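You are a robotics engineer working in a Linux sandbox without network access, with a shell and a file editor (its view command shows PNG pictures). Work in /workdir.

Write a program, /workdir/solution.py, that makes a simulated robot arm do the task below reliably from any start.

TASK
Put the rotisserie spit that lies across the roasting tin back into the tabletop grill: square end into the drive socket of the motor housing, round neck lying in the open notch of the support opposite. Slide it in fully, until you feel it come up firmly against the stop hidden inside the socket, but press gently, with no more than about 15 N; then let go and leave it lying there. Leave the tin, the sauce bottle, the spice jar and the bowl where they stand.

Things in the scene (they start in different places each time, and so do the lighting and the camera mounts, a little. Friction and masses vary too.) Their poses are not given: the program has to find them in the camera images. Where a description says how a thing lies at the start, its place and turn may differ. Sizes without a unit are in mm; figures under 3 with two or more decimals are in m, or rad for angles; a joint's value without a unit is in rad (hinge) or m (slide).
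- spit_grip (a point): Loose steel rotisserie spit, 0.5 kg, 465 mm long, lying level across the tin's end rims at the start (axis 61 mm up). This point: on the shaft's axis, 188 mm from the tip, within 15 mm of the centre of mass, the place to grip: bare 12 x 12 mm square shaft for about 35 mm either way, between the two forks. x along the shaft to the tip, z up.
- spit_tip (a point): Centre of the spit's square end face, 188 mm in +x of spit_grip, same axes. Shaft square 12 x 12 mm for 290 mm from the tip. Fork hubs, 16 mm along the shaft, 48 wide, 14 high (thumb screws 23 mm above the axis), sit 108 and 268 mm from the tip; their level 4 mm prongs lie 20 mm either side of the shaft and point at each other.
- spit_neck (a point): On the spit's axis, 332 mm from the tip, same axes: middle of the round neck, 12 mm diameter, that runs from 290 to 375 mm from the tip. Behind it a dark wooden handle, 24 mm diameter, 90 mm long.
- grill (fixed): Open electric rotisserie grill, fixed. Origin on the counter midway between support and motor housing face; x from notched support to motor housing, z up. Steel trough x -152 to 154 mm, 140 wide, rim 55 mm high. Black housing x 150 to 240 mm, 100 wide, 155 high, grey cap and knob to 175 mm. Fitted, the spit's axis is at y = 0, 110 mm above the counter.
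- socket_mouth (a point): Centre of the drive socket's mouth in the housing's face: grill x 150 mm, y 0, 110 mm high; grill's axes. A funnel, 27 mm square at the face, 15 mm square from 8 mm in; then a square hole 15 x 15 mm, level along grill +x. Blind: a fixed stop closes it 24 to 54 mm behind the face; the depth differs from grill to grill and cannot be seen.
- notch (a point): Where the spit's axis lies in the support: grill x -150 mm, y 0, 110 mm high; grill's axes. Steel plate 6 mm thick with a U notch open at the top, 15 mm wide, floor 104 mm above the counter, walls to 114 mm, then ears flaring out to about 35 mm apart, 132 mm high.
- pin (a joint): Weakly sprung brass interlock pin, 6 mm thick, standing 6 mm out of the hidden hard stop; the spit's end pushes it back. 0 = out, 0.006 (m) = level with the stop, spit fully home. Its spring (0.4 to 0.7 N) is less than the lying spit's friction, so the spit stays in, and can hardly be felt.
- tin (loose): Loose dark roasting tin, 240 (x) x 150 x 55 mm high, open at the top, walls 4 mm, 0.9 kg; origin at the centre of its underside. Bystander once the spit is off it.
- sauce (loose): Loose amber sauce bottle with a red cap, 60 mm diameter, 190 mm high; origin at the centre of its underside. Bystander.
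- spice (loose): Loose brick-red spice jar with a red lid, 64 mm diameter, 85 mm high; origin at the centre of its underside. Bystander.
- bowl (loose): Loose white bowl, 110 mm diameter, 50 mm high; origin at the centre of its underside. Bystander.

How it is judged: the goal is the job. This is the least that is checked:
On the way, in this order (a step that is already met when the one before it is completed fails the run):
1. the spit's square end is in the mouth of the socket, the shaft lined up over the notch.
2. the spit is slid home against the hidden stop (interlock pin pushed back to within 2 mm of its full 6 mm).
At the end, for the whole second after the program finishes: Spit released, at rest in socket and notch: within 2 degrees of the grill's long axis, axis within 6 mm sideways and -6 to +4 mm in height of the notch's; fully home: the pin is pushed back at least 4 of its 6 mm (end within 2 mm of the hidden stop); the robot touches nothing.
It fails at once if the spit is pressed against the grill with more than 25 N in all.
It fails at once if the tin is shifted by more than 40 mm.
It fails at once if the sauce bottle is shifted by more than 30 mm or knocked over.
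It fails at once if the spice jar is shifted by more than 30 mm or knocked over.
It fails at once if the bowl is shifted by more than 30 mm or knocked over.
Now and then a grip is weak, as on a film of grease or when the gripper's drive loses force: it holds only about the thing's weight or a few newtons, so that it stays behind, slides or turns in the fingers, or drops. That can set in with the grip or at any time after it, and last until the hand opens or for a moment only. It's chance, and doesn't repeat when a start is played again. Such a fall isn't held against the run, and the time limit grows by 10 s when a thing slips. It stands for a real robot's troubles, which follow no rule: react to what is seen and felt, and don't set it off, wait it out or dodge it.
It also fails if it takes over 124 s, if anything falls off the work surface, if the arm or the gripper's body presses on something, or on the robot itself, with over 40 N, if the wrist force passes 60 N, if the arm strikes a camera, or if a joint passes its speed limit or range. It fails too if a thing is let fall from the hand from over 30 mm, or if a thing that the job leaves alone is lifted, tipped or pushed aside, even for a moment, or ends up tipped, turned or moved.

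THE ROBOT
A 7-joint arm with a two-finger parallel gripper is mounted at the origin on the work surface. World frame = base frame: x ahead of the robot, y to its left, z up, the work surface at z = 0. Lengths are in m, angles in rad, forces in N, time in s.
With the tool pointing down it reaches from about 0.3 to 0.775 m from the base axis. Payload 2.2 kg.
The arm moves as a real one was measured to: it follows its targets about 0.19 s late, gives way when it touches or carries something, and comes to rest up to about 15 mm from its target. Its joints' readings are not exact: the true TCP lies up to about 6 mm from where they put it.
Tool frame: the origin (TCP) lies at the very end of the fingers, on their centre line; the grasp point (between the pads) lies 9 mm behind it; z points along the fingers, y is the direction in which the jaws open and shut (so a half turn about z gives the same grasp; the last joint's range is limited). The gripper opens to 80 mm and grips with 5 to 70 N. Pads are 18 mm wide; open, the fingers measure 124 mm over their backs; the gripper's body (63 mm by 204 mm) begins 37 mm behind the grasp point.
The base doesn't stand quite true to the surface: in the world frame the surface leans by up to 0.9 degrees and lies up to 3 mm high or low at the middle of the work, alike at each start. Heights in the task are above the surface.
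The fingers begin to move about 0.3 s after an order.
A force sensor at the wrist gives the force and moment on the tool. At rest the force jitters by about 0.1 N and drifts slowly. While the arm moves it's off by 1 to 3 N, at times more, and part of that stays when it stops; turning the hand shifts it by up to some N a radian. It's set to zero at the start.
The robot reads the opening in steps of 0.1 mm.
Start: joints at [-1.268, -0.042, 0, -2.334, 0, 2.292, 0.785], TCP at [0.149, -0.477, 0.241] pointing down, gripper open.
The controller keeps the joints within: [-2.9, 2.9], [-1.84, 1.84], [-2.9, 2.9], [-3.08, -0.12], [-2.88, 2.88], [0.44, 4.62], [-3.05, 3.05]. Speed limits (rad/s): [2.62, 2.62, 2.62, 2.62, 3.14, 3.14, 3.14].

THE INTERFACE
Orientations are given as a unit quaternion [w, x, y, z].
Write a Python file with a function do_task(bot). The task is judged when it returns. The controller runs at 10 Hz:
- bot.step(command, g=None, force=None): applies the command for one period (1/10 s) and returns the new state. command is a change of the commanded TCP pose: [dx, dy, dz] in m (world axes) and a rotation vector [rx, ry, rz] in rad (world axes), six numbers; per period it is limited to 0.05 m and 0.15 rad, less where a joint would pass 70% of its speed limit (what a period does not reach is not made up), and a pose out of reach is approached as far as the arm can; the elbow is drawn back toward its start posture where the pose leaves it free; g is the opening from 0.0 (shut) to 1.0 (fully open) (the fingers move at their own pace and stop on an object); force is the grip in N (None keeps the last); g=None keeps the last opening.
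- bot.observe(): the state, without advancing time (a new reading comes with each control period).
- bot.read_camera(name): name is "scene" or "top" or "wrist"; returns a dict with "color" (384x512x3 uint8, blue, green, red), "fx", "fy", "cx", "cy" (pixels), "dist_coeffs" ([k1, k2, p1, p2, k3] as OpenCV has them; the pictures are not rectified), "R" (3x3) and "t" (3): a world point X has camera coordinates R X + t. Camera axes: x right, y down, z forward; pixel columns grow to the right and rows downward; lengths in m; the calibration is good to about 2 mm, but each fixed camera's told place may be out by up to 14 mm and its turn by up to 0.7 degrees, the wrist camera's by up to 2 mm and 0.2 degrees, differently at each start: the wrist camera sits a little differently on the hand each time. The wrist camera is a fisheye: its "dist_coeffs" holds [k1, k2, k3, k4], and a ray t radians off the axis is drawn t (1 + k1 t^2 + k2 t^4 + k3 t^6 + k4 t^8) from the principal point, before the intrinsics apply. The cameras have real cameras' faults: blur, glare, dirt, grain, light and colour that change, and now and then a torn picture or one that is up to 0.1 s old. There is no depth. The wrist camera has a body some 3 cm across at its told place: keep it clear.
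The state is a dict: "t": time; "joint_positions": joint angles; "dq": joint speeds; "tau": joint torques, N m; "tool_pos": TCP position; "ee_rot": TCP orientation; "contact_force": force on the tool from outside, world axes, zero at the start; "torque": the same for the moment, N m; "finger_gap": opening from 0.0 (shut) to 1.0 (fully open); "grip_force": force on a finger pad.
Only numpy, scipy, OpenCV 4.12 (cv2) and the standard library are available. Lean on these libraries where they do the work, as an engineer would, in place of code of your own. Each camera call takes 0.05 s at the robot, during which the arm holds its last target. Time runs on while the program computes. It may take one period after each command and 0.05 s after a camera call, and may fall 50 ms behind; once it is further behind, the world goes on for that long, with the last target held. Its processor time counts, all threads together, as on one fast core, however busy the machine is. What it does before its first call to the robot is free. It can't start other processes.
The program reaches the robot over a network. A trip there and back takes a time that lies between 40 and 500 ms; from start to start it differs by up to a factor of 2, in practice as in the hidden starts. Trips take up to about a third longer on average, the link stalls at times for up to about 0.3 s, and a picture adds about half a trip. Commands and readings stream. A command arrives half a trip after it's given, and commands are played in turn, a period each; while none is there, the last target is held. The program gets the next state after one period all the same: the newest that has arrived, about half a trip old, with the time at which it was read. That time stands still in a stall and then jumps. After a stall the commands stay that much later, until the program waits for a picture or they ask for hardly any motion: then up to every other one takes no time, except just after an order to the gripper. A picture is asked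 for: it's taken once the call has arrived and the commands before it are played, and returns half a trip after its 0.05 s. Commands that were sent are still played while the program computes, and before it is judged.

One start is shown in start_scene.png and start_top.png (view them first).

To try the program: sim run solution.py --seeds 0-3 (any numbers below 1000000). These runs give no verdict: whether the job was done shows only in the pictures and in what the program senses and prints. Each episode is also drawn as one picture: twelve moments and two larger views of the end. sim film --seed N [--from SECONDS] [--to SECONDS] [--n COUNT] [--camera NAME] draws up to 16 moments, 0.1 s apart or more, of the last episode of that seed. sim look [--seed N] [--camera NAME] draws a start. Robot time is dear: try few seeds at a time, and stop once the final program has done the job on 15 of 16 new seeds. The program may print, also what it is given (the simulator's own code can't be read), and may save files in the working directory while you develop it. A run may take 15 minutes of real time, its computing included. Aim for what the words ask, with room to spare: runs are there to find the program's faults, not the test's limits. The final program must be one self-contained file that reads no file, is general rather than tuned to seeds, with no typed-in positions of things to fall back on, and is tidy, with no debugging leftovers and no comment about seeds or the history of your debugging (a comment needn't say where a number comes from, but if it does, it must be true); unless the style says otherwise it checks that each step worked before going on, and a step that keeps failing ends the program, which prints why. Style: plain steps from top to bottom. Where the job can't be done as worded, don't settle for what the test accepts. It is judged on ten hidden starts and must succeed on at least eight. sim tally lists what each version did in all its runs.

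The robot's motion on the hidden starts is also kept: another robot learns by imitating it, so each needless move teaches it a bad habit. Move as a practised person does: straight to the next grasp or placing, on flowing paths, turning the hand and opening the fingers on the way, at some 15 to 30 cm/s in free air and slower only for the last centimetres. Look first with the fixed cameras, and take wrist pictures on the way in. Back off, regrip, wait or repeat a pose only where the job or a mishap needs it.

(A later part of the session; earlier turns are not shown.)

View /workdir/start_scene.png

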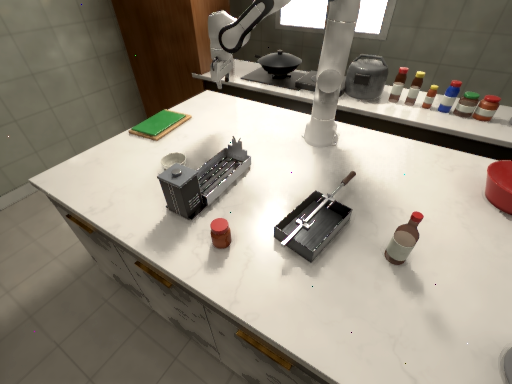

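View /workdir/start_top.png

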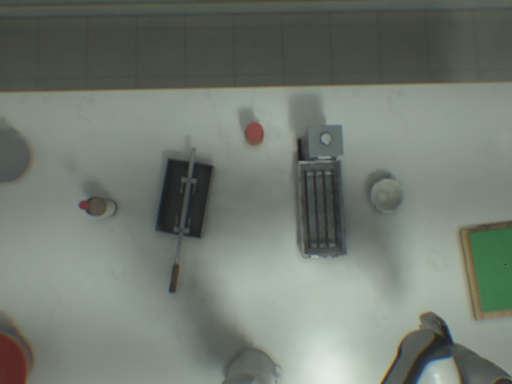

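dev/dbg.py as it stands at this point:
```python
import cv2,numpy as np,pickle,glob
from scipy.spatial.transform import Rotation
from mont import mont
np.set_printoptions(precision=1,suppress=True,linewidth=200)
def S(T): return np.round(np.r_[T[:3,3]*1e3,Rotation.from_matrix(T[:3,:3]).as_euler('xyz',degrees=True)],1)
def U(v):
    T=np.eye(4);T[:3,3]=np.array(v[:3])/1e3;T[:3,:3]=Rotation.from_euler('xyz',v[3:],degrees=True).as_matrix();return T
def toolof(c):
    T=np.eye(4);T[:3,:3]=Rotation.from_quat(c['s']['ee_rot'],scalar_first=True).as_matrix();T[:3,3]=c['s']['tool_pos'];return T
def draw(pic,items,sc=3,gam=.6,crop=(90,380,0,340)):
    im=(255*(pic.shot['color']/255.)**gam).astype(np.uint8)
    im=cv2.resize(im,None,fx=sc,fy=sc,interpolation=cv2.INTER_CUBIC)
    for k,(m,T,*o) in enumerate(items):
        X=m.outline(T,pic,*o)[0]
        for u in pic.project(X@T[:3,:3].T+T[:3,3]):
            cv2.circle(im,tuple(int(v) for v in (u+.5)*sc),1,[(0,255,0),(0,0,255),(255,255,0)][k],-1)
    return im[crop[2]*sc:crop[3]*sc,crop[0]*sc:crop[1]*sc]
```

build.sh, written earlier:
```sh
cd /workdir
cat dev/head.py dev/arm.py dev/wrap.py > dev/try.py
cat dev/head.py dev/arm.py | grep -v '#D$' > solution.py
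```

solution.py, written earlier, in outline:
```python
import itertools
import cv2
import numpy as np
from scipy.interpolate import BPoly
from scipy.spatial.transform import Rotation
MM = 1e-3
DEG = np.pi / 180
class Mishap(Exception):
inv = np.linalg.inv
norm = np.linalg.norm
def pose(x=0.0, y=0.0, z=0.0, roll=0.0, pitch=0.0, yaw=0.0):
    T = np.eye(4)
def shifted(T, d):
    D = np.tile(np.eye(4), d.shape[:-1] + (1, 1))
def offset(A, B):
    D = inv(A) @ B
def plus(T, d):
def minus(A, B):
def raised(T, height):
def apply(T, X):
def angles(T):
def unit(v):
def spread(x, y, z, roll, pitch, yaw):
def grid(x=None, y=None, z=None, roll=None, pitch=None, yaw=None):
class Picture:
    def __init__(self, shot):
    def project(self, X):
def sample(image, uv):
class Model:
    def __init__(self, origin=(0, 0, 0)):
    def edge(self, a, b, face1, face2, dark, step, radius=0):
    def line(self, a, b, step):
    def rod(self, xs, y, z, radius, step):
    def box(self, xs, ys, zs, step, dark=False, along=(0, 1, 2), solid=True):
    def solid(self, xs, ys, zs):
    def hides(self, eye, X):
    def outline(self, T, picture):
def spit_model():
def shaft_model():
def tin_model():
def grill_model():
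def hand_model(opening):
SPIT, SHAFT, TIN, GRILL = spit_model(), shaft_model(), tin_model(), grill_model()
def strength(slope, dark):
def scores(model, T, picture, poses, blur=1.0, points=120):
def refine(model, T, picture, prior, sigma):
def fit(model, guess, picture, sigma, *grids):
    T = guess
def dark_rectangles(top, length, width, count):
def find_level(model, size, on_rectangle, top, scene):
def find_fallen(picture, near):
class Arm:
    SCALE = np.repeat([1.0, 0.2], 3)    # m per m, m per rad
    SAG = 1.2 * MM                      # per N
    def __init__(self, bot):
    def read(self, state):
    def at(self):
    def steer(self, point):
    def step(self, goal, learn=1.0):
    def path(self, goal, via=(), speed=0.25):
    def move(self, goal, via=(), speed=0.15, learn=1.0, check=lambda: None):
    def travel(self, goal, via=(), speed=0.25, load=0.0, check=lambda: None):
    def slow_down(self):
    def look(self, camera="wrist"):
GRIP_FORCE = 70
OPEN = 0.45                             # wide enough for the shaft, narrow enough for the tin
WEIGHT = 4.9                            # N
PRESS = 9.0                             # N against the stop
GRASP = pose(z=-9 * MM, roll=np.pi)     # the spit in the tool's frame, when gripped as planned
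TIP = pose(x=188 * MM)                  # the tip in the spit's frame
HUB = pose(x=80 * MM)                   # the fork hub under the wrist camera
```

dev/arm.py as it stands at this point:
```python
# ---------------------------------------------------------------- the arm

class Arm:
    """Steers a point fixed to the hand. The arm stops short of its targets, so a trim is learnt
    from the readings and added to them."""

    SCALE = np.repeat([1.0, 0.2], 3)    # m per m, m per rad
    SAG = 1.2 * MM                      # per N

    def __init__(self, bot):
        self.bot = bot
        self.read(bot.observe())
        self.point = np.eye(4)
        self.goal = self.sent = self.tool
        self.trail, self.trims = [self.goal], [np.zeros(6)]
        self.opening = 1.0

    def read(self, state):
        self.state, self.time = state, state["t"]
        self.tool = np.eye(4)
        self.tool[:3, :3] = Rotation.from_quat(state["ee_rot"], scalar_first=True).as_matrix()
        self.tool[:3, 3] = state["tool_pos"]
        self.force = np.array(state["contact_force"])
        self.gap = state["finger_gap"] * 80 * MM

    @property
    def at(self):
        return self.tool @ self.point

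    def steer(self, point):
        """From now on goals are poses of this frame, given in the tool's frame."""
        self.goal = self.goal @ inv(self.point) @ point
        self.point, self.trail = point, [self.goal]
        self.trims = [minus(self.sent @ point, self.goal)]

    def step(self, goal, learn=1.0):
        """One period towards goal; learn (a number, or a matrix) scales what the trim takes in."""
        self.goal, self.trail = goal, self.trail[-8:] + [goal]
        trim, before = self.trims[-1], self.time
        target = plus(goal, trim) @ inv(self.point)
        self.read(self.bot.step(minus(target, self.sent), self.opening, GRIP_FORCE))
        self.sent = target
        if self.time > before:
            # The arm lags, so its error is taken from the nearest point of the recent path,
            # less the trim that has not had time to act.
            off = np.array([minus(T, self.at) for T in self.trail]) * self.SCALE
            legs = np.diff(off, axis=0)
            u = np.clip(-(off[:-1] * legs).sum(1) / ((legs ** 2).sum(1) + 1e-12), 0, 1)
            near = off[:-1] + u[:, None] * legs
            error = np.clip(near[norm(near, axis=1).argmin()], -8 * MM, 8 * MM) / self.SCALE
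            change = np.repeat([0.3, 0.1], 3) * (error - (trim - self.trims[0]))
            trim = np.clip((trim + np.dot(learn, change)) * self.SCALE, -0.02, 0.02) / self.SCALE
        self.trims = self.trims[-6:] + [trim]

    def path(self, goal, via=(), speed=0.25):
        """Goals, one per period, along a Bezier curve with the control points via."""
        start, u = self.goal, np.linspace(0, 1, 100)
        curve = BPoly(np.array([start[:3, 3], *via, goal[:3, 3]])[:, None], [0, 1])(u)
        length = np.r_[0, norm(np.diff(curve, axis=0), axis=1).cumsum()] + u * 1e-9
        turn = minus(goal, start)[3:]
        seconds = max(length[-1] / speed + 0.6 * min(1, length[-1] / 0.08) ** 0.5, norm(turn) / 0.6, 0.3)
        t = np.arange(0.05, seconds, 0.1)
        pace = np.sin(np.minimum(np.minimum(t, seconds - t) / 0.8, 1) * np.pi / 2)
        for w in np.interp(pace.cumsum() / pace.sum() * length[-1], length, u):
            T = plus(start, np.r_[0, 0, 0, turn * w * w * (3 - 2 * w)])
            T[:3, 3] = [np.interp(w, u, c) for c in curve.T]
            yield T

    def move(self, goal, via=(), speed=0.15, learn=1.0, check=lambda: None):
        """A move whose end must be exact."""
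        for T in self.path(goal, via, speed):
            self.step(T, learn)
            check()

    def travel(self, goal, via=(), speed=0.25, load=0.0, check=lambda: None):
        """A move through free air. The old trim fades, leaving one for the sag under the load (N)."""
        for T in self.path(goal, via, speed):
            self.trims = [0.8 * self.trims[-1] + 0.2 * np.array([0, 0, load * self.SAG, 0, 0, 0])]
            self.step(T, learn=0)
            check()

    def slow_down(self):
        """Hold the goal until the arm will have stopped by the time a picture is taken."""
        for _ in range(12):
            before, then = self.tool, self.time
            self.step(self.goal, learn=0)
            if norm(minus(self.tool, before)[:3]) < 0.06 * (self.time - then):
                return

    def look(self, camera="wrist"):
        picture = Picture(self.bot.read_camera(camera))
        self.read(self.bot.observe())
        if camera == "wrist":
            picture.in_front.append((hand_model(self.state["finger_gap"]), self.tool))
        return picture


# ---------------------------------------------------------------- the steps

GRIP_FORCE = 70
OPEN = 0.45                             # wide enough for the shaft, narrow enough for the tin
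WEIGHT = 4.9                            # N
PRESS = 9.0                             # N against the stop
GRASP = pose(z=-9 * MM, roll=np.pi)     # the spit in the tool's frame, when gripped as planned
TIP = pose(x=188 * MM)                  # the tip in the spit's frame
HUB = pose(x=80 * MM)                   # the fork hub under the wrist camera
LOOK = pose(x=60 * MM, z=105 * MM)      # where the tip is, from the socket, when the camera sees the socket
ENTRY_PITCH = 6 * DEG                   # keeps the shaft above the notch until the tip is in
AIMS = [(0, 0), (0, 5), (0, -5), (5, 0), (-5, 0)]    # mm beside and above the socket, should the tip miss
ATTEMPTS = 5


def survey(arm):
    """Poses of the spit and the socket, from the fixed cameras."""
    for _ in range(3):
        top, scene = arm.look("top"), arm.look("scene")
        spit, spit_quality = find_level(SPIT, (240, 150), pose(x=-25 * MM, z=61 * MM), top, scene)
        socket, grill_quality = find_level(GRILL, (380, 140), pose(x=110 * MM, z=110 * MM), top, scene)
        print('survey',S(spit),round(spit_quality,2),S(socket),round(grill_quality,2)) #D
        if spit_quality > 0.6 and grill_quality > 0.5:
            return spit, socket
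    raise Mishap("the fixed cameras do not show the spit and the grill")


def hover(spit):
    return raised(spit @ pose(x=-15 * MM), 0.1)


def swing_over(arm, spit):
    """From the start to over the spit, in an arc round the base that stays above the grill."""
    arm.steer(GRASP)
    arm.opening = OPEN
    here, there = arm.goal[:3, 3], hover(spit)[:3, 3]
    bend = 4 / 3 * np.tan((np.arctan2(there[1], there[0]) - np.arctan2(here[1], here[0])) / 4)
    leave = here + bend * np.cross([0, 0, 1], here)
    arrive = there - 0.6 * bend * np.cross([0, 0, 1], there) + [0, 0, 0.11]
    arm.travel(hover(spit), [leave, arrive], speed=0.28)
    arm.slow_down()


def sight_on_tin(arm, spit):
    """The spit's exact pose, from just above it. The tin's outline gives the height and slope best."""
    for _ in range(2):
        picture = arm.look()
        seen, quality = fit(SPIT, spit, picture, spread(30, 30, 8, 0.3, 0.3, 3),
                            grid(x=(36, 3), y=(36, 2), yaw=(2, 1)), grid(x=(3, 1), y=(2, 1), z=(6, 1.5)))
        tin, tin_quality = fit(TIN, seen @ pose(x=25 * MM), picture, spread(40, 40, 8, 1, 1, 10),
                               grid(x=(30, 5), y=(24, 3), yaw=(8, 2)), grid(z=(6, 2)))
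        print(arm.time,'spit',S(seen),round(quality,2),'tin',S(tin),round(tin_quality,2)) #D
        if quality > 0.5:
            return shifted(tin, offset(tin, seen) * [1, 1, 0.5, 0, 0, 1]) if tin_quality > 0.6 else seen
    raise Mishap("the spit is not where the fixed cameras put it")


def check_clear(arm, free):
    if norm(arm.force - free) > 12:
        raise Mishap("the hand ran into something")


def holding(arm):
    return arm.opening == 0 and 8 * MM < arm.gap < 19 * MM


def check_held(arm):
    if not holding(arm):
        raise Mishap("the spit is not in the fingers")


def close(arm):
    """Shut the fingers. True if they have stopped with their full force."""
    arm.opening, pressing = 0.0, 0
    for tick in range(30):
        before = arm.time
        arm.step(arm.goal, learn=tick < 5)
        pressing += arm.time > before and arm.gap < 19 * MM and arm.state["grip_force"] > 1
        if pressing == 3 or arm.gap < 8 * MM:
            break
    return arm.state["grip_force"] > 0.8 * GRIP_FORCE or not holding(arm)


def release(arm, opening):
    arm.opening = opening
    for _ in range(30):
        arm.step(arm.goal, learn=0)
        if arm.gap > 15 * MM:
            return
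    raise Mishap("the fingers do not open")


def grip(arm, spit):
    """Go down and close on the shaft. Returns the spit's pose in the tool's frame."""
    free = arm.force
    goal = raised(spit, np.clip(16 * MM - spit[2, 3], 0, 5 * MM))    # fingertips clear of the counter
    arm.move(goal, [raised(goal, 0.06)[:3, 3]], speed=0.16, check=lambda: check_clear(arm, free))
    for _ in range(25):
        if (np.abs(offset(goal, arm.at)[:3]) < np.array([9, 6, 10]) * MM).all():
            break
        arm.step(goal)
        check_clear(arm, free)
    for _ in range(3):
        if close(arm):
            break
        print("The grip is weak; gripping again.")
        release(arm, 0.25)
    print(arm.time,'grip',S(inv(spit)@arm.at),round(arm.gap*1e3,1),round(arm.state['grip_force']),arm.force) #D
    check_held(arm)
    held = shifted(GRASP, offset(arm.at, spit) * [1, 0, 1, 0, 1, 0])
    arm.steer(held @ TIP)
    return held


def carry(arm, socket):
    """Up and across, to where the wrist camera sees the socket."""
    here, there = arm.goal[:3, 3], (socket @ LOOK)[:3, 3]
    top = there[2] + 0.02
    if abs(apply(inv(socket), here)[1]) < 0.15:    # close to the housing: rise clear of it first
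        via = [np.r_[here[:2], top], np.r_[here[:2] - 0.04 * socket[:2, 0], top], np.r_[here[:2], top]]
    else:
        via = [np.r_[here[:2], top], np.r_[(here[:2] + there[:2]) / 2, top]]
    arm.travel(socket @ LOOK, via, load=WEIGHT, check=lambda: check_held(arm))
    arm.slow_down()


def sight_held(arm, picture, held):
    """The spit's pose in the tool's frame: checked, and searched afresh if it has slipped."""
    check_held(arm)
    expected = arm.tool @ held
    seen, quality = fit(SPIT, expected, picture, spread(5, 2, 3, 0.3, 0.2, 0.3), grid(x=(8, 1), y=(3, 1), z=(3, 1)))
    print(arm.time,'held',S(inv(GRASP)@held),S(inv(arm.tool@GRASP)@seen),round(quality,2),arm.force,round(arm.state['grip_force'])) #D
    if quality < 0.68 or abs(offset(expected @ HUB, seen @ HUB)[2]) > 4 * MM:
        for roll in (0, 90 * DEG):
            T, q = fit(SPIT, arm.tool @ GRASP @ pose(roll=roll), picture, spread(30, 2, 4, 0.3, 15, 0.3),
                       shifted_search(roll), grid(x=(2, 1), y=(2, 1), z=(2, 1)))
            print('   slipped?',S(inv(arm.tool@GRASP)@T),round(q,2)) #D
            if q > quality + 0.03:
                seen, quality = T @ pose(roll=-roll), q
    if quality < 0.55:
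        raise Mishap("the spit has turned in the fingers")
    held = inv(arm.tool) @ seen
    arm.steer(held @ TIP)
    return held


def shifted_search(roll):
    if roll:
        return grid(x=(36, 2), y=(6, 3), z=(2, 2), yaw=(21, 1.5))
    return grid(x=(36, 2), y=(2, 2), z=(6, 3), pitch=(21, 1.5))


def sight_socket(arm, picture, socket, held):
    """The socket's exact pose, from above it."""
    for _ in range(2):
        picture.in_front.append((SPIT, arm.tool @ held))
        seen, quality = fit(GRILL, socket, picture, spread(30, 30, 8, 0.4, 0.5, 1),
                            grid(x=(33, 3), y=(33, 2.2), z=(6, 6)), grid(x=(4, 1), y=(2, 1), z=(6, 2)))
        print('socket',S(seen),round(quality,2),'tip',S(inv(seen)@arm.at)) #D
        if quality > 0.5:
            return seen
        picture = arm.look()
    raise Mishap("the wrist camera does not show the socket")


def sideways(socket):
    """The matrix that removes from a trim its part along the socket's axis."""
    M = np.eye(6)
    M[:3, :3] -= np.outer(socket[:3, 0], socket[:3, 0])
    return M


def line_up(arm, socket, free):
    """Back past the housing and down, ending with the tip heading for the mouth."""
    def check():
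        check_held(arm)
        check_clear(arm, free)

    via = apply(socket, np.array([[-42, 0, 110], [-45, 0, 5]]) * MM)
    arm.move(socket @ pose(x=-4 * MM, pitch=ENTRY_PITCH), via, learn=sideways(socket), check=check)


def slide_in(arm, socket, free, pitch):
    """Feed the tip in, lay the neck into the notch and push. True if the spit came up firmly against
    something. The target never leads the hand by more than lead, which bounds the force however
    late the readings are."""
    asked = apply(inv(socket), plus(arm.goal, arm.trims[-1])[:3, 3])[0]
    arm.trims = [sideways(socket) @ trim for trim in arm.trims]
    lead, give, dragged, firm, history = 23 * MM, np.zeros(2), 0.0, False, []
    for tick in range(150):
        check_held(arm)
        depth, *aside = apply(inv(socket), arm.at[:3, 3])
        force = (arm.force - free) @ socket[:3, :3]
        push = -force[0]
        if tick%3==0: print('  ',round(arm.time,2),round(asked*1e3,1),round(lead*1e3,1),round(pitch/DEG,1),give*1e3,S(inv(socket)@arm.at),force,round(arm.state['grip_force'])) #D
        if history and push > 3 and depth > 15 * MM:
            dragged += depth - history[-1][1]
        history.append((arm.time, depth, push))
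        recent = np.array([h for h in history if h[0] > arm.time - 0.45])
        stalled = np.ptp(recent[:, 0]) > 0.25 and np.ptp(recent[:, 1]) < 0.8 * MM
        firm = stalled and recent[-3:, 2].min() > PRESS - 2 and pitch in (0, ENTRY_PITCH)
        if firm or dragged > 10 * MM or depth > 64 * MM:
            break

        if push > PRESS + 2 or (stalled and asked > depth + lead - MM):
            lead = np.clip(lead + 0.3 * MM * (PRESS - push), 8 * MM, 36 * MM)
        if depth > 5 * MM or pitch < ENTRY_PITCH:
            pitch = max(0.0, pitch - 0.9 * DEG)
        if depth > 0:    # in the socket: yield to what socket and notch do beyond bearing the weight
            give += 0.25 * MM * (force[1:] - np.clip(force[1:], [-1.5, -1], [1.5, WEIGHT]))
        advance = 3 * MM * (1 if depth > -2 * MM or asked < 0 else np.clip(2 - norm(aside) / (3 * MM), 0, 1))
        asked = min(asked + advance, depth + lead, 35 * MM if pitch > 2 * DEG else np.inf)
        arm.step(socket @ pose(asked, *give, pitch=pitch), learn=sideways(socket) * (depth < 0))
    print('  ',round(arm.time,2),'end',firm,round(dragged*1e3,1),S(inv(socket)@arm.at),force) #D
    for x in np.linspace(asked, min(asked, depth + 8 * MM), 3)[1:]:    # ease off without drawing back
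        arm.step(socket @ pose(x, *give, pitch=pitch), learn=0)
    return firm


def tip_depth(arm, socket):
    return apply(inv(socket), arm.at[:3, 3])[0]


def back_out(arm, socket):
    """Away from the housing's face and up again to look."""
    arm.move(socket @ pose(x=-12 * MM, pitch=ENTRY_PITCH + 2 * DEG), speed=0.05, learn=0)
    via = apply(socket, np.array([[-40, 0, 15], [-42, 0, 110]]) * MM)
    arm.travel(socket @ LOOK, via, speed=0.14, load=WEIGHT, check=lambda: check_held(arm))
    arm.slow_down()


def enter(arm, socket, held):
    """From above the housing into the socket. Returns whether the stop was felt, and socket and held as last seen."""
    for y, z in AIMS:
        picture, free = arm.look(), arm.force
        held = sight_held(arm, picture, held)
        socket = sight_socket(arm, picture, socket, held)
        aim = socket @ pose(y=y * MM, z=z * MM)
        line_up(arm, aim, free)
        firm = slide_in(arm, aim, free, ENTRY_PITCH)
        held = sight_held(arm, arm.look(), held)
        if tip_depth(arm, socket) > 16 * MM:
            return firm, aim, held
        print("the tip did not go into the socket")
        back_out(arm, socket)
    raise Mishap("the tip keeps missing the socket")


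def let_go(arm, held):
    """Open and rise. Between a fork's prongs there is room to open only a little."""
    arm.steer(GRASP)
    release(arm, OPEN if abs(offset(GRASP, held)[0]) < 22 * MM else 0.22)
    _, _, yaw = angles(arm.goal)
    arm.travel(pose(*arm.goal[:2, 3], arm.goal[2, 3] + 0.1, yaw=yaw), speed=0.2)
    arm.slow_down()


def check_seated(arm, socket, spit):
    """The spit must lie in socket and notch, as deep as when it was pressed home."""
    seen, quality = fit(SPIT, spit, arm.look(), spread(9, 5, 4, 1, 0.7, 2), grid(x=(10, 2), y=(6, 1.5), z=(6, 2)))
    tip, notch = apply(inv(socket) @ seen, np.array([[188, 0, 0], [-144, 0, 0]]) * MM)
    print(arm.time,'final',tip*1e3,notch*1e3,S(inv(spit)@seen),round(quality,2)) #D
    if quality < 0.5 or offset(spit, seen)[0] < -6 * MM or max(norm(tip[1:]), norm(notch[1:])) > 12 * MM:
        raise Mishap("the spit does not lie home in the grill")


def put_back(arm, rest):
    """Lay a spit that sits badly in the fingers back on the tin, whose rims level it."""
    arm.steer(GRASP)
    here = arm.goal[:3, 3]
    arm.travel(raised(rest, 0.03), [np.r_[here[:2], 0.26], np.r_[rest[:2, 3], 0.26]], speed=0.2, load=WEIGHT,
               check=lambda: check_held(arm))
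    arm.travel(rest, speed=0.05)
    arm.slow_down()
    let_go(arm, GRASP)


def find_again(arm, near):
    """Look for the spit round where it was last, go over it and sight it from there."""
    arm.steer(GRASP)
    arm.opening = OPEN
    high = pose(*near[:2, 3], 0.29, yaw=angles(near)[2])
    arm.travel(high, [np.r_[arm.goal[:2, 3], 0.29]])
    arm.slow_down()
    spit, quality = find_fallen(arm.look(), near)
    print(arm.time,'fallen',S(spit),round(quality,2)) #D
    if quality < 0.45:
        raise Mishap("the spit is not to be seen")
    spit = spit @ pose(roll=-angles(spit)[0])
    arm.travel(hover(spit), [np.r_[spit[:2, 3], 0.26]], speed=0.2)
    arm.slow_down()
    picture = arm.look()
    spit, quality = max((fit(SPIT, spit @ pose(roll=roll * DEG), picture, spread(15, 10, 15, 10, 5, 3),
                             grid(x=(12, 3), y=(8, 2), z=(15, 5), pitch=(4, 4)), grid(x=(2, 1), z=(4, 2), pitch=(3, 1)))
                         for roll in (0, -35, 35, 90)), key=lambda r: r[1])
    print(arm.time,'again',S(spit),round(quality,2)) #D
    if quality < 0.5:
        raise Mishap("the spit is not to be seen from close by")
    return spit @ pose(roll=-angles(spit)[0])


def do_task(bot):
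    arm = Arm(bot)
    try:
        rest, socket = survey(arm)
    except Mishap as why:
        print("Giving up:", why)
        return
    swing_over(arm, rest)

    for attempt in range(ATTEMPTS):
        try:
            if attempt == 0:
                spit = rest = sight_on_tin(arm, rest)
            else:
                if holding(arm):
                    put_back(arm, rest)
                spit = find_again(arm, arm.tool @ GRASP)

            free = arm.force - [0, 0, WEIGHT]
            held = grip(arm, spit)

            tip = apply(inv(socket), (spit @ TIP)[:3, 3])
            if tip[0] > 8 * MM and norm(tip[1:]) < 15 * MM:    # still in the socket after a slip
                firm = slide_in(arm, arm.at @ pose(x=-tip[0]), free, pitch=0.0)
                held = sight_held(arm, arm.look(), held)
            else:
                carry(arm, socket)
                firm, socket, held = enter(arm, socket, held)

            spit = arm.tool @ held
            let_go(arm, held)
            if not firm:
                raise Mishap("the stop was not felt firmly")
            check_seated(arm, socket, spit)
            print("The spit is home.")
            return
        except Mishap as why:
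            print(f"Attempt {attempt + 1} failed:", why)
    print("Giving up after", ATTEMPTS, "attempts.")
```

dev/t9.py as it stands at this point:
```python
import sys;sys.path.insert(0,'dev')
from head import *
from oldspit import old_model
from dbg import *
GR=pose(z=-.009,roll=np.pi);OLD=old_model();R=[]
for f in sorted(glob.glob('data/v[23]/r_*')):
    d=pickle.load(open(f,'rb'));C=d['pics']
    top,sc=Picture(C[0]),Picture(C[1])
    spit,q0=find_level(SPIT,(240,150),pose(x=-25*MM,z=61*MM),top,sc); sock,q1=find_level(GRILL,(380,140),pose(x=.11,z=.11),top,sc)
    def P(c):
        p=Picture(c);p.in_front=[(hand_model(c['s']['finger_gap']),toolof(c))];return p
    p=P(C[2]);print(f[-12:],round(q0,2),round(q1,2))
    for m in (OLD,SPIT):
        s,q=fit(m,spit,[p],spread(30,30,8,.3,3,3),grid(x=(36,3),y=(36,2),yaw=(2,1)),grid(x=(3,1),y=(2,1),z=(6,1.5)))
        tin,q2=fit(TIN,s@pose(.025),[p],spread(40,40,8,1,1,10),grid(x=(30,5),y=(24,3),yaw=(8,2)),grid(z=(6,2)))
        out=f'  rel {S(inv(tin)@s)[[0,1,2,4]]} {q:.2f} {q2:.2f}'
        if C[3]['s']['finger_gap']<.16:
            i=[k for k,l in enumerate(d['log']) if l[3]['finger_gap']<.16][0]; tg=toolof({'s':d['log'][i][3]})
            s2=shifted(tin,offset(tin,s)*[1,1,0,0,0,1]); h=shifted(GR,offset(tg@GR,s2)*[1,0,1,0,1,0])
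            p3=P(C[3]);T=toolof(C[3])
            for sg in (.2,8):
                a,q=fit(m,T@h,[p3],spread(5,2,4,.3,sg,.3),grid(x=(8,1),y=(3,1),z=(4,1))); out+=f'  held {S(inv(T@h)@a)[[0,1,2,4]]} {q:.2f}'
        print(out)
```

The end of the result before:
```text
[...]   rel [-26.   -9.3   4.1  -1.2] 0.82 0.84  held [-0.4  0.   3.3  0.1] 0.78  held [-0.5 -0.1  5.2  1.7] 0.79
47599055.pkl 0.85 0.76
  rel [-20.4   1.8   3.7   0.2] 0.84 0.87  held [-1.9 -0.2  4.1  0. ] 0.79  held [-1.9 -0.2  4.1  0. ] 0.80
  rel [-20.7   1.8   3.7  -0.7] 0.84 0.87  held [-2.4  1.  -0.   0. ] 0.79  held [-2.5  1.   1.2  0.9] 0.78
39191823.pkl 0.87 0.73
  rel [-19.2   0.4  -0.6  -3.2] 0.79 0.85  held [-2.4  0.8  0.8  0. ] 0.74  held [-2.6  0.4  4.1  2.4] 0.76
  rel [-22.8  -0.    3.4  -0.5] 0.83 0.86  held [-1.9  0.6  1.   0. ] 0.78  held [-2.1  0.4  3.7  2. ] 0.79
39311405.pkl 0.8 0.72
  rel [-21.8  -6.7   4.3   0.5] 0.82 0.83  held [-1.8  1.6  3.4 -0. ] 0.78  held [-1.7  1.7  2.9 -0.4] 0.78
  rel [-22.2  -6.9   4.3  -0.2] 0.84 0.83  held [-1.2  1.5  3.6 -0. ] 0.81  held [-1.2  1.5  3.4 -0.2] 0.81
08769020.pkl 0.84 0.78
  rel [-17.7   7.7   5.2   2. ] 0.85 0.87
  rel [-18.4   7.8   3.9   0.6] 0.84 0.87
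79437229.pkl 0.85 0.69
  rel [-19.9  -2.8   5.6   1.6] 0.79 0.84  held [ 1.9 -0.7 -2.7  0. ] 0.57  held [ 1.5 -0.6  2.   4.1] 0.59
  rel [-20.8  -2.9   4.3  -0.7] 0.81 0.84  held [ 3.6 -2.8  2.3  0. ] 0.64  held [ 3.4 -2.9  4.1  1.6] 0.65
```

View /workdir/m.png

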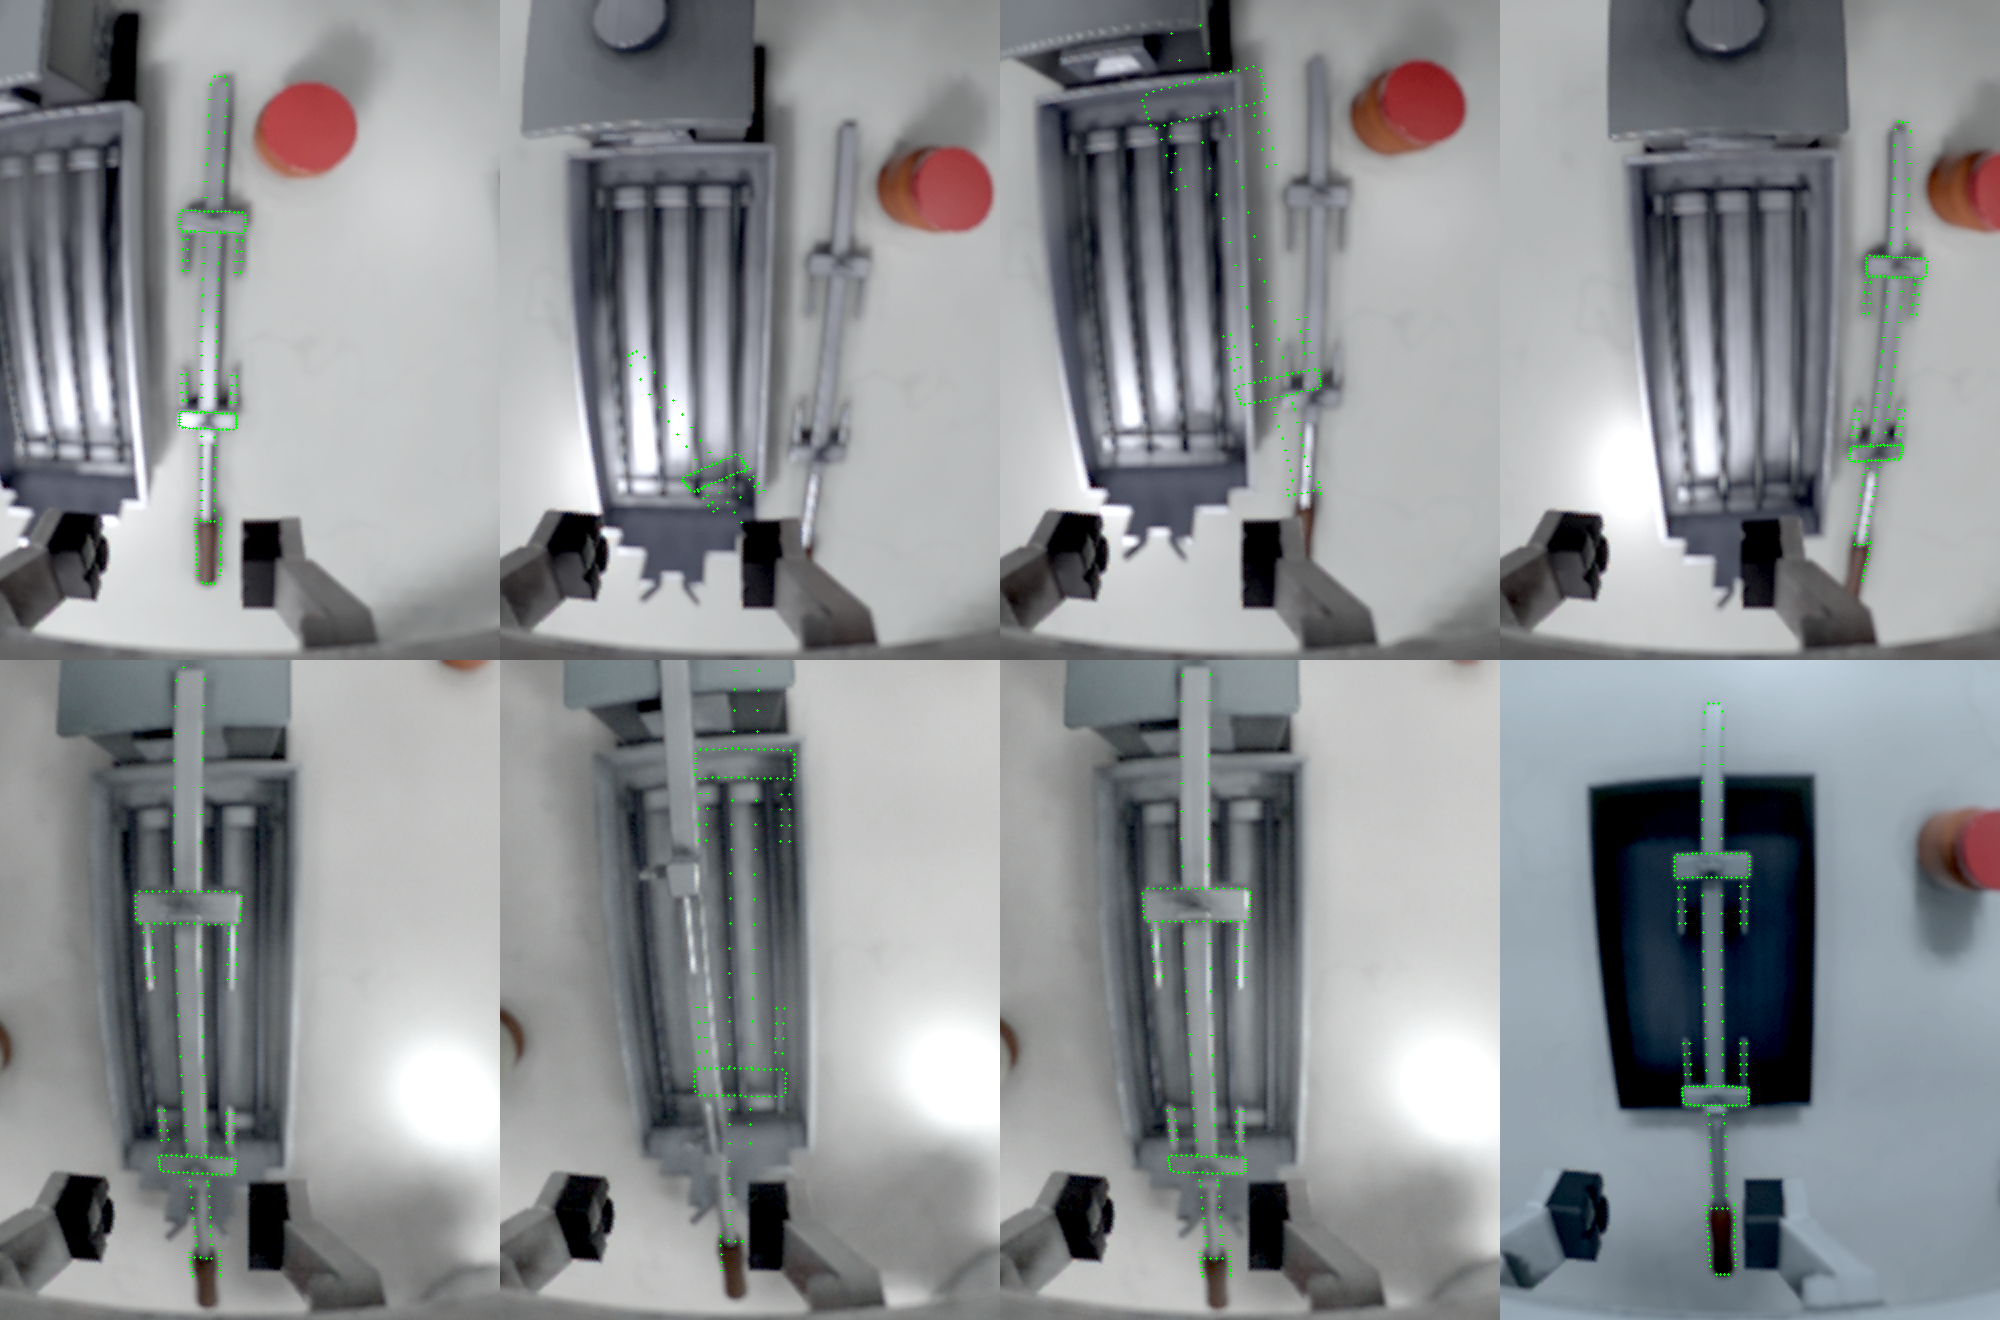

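```bash
cd /workdir; python3 - <<'E'
import re
s=open('dev/arm.py').read()
def rep(a,b):
    global s
    assert s.count(a)==1,(a,s.count(a)); s=s.replace(a,b)
s=re.sub(r"(fit\(\w+, [^\n]*?), picture, spread",r"\1, [picture], spread",s)
rep("fit(SPIT, spit, arm.look(), spread","fit(SPIT, spit, [arm.look()], spread")
rep("PRESS = 9.0 ","PRESS = 8.5 ")
rep("ENTRY_PITCH = 6 * DEG","ENTRY_PITCH = 5 * DEG")
a=s.index("    if quality < 0.68 or abs(offset(expected");b=s.index("    held = inv(arm.tool) @ seen")
s=s[:a]+'''    if quality < 0.72 or abs(offset(expected @ HUB, seen @ HUB)[2]) > 4.5 * MM:
        slipped, better = fit(SPIT, arm.tool @ GRASP, [picture], spread(30, 2, 3, 0.3, 15, 0.3),
                              grid(x=(32, 2), y=(2, 2), z=(6, 3), pitch=(21, 1.5)), grid(x=(2, 1), y=(2, 1), z=(2, 1)))
        print('   slipped?',S(inv(arm.tool@GRASP)@slipped),round(better,2)) #D
        if better > quality + 0.03:
            seen, quality = slipped, better
    if quality < 0.62:
        raise Mishap("the spit has turned in the fingers")
'''+s[b:]
a=s.index("def shifted_search");b=s.index("def sight_socket");s=s[:a]+s[b:]
rep('''def grip(arm, spit):
    """Go down and close on the shaft. Returns the spit's pose in the tool's frame."""
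    free = arm.force
    goal = raised(spit, np.clip(16 * MM - spit[2, 3], 0, 5 * MM))    # fingertips clear of the counter
    arm.move(goal, [raised(goal, 0.06)[:3, 3]], speed=0.16, check''','''def grip(arm, spit, goal, speed):
    """Go down to goal and close on the shaft. Returns the spit's pose in the tool's frame."""
    free = arm.force
    arm.move(goal, [raised(goal, 0.1)[:3, 3], raised(goal, 0.05)[:3, 3]], speed, check''')
rep("23 * MM, np.zeros(2)","22 * MM, np.zeros(2)")
a=s.index("        firm = stalled and");b=s.index("    print('  ',round(arm.time,2),'end'")
s=s[:a]+'''        pressing = stalled and asked > depth + lead - 2 * MM
        firm = pressing and recent[-3:, 2].min() > PRESS - 2 and (pitch <= 0 or pitch == ENTRY_PITCH)
        if firm or dragged > 10 * MM or depth > 64 * MM:
            break

        if pressing or push > PRESS + 2:
            lead = np.clip(lead + (0.25 * (PRESS - push) if push > 2.5 else 0.3) * MM, 8 * MM, 36 * MM)
        if depth > 4 * MM or pitch < ENTRY_PITCH:
            pitch -= 0.8 * DEG    # runs on below zero while the arm catches up
        if depth > 0:    # yield to whatever socket and notch do beyond bearing some of the weight
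            give += 0.35 * MM * (force[1:] - np.clip(force[1:], [-1.5, -1], [1.5, 3.5]))
        advance = 3 * MM * (1 if depth > -2 * MM or asked < 0 else np.clip(2 - norm(aside) / (3 * MM), 0, 1))
        asked = min(asked + advance, depth + lead, 35 * MM if pitch > -1.5 * DEG else np.inf)
        arm.step(socket @ pose(asked, *give, pitch=max(pitch, 0)), learn=sideways(socket) * (depth < 0))
'''+s[b:]
rep("pose(x, *give, pitch=pitch)","pose(x, *give, pitch=max(pitch, 0))")
rep("free, pitch=0.0)","free, pitch=-2 * DEG)")
a=s.index("def find_again");b=s.index("def do_task")
s=s[:a]+'''def find_again(arm, near):
    """Look for the spit from high up round where it was last, then from close by and to one side,
    and fit both pictures together."""
    arm.steer(GRASP)
    arm.opening = 1.0 if arm.goal[2, 3] > 0.17 else OPEN
    for back, left in ((0.11, 0), (0.14, 0.08), (0.08, -0.08)):
        high = pose(*near[:2, 3], 0.34, yaw=angles(near)[2]) @ pose(x=-back, y=left)
        arm.travel(high, [np.r_[arm.goal[:2, 3], 0.32]])
        arm.slow_down()
        far = arm.look()
        spit, score = find_fallen(far, near)
        print(arm.time,'fallen',S(spit),round(score,2)) #D
        if score > 0.37:
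            break
    else:
        raise Mishap("the spit is not to be seen")

    arm.opening = OPEN
    spit = spit @ pose(roll=-angles(spit)[0])
    side = -np.sign(apply(inv(spit), far.eye)[1]) * 0.04 + 0.02
    close_by = pose(*spit[:2, 3], max(spit[2, 3] + 0.11, 0.17), yaw=angles(spit)[2]) @ pose(x=-0.015, y=side)
    arm.travel(close_by, [np.r_[close_by[:2, 3], 0.3]], speed=0.2)
    arm.slow_down()
    pictures = [far, arm.look()]
    spit, quality = max((fit(SPIT, spit @ pose(roll=roll * DEG), pictures, spread(15, 10, 20, 8, 6, 3),
                             grid(x=(9, 3), y=(8, 2), z=(21, 3), pitch=(6, 2)))
                         for roll in (0, -30, 30)), key=lambda r: r[1])
    print(arm.time,'again',S(spit),round(quality,2)) #D
    if quality < 0.58:
        raise Mishap("the spit is not to be seen from close by")
    return spit @ pose(roll=-angles(spit)[0])


def grasp_for(spit, socket, rest):
    """Where to grip a spit that may lie on the counter: there the fingertips must stay clear of
    it, and the hand lean away from the grill or the tin if one is alongside."""
    if spit[2, 3] > 25 * MM:
        return spit
    middles = np.array([(socket @ pose(x=-0.15))[:3, 3], rest[:3, 3]])
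    beside = min(apply(inv(spit), middles)[:, 1], key=abs)
    return raised(spit, 5 * MM) @ pose(roll=np.sign(beside) * 10 * DEG * (abs(beside) < 0.19))


'''+s[b:]
rep("held = grip(arm, spit)","held = grip(arm, spit, grasp_for(spit, socket, rest), speed=0.08 if attempt else 0.16)")
open('dev/arm.py','w').write(s)
E
sh dev/build.sh; cat > dev/t10.py <<'E'
import sys;sys.path.insert(0,'.');sys.path.insert(0,'dev')
from solution import *
from dbg import *
import time
class A:
    opening=0;gap=.012
    def steer(s,p):pass
rng=np.random.default_rng(0)
for f in sorted(glob.glob('data/v[23]/r_*')):
    C=pickle.load(open(f,'rb'))['pics']
    for c in C[3:5]:
        if not .13<c['s']['finger_gap']<.16: continue
        p=Picture(c);a=A();a.tool=toolof(c);p.in_front=[(hand_model(c['s']['finger_gap']),a.tool)]
        h=sight_held(a,p,GRASP@pose(-.003,0,-.002));o=[]
        for d in (pose(.015),pose(-.022),pose(pitch=4*DEG),pose(pitch=-5*DEG),pose(.005,0,.003,pitch=-12*DEG),pose(pitch=14*DEG)):
            try: o.append(S(inv(h@TIP)@sight_held(a,p,h@d)@TIP)[[0,2]].tolist())
            except Mishap: o.append('M')
        print(S(inv(GRASP)@h)[[0,1,2,4]],o)
E
python3 dev/t10.py
```

```text
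[-3.1  2.2 -3.7  0. ] [[-0.2, -3.1], [-0.2, -3.1], [-0.7, -8.4], [-0.2, -3.1], [-0.2, -3.1], [-0.2, -3.1]]
[-2.   1.6 -1.9  0. ] [[-0.1, -2.0], [-0.1, -2.0], [-0.7, -7.9], [-0.1, -2.0], [-0.1, -2.0], [-0.1, -2.0]]
[-5.2 -1.1 -0.2 -0. ] [[-3.9, -34.5], [-3.9, -34.5], [-0.8, -8.8], [0.2, 11.3], [-3.9, -34.5], [-5.6, -40.5]]
[-4.9  2.3 -3.3 -0. ] [[-0.0, -0.4], [-0.0, -0.4], [-0.8, -8.0], [0.1, 8.0], [-0.0, -0.4], [-0.0, -0.4]]
[-6.6  3.   2.4 -0. ] [[-0.0, 0.0], [-0.0, 0.0], [-0.7, -8.0], [-0.0, 11.6], [-0.0, 0.0], [-0.0, 0.0]]
[-4.9  3.8 -2.1 -3.7] [[-0.0, -0.0], [-0.0, -0.0], [-0.0, -0.0], [-0.0, -0.0], [-0.0, -0.0], [-0.0, -0.0]]
[-5.5 -0.3 -2.9 -0. ] [[0.0, 0.9], [0.0, 0.9], [-1.6, -9.0], [0.0, 0.9], [0.0, 0.9], [0.0, 0.9]]
[-4.7  1.8 -2.4 -0. ] [[-0.0, -0.2], [-0.0, -0.2], [-0.0, -0.2], [0.1, 9.2], [-0.0, -0.2], [-0.0, -0.2]]
[-2.6  0.2 -6.4  0. ] [[-1.1, -9.3], [-1.1, -9.3], [-1.3, -10.9], [-1.1, -9.3], [-1.1, -9.3], [-1.1, -9.3]]
[-3.1 -0.2 -7.6  0.1] [[-0.6, -8.0], [-0.6, -8.0], [-0.4, -12.6], [0.2, 9.5], [-0.6, -8.0], [-0.6, -8.0]]
[-3.3  0.  -0.8  0. ] [[-0.2, -3.7], [-0.2, -3.7], [-0.7, -8.2], [-0.2, -3.7], [-0.2, -3.7], [-0.2, -3.7]]
[-4.8  0.2  0.4 -0. ] [[-1.5, -11.8], [-1.5, -11.8], [-1.8, -15.2], [0.2, 11.1], [-1.5, -11.8], [-1.5, -11.8]]
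[-4.8  1.  -4.3  0. ] [[-3.0, -30.9], [-3.0, -30.9], [-0.8, -8.4], [1.6, 9.3], [-3.0, -30.9], [-4.7, -37.8]]
[-3.5  1.2 -2.8 -0. ] [[0.0, 0.5], [0.0, 0.5], [0.0, 0.5], [0.0, 0.5], [0.0, 0.5], [0.0, 0.5]]
[-5.2  0.5 -3.5  0. ] [[-0.3, -4.4], [-0.3, -4.4], [-0.9, -10.5], [-0.3, -4.4], [-0.3, -4.4], [-0.3, -4.4]]
[-4.3  1.9 -4.8 -0. ] [[-0.1, -0.5], [-0.1, -0.5], [-1.6, -13.0], [-0.2, 8.5], [-0.1, -0.5], [-0.1, -0.5]]
[-4.3  1.4 -1.4 -0. ] [[-0.0, -0.4], [-0.0, -0.4], [-0.0, -0.4], [0.0, 9.3], [-0.0, -0.4], [-0.0, -0.4]]
[-5.1  1.1 -3.4 -0. ] [[0.0, 0.5], [0.0, 0.5], [-0.7, -7.4], [0.2, 9.6], [0.0, 0.5], [0.0, 0.5]]
```

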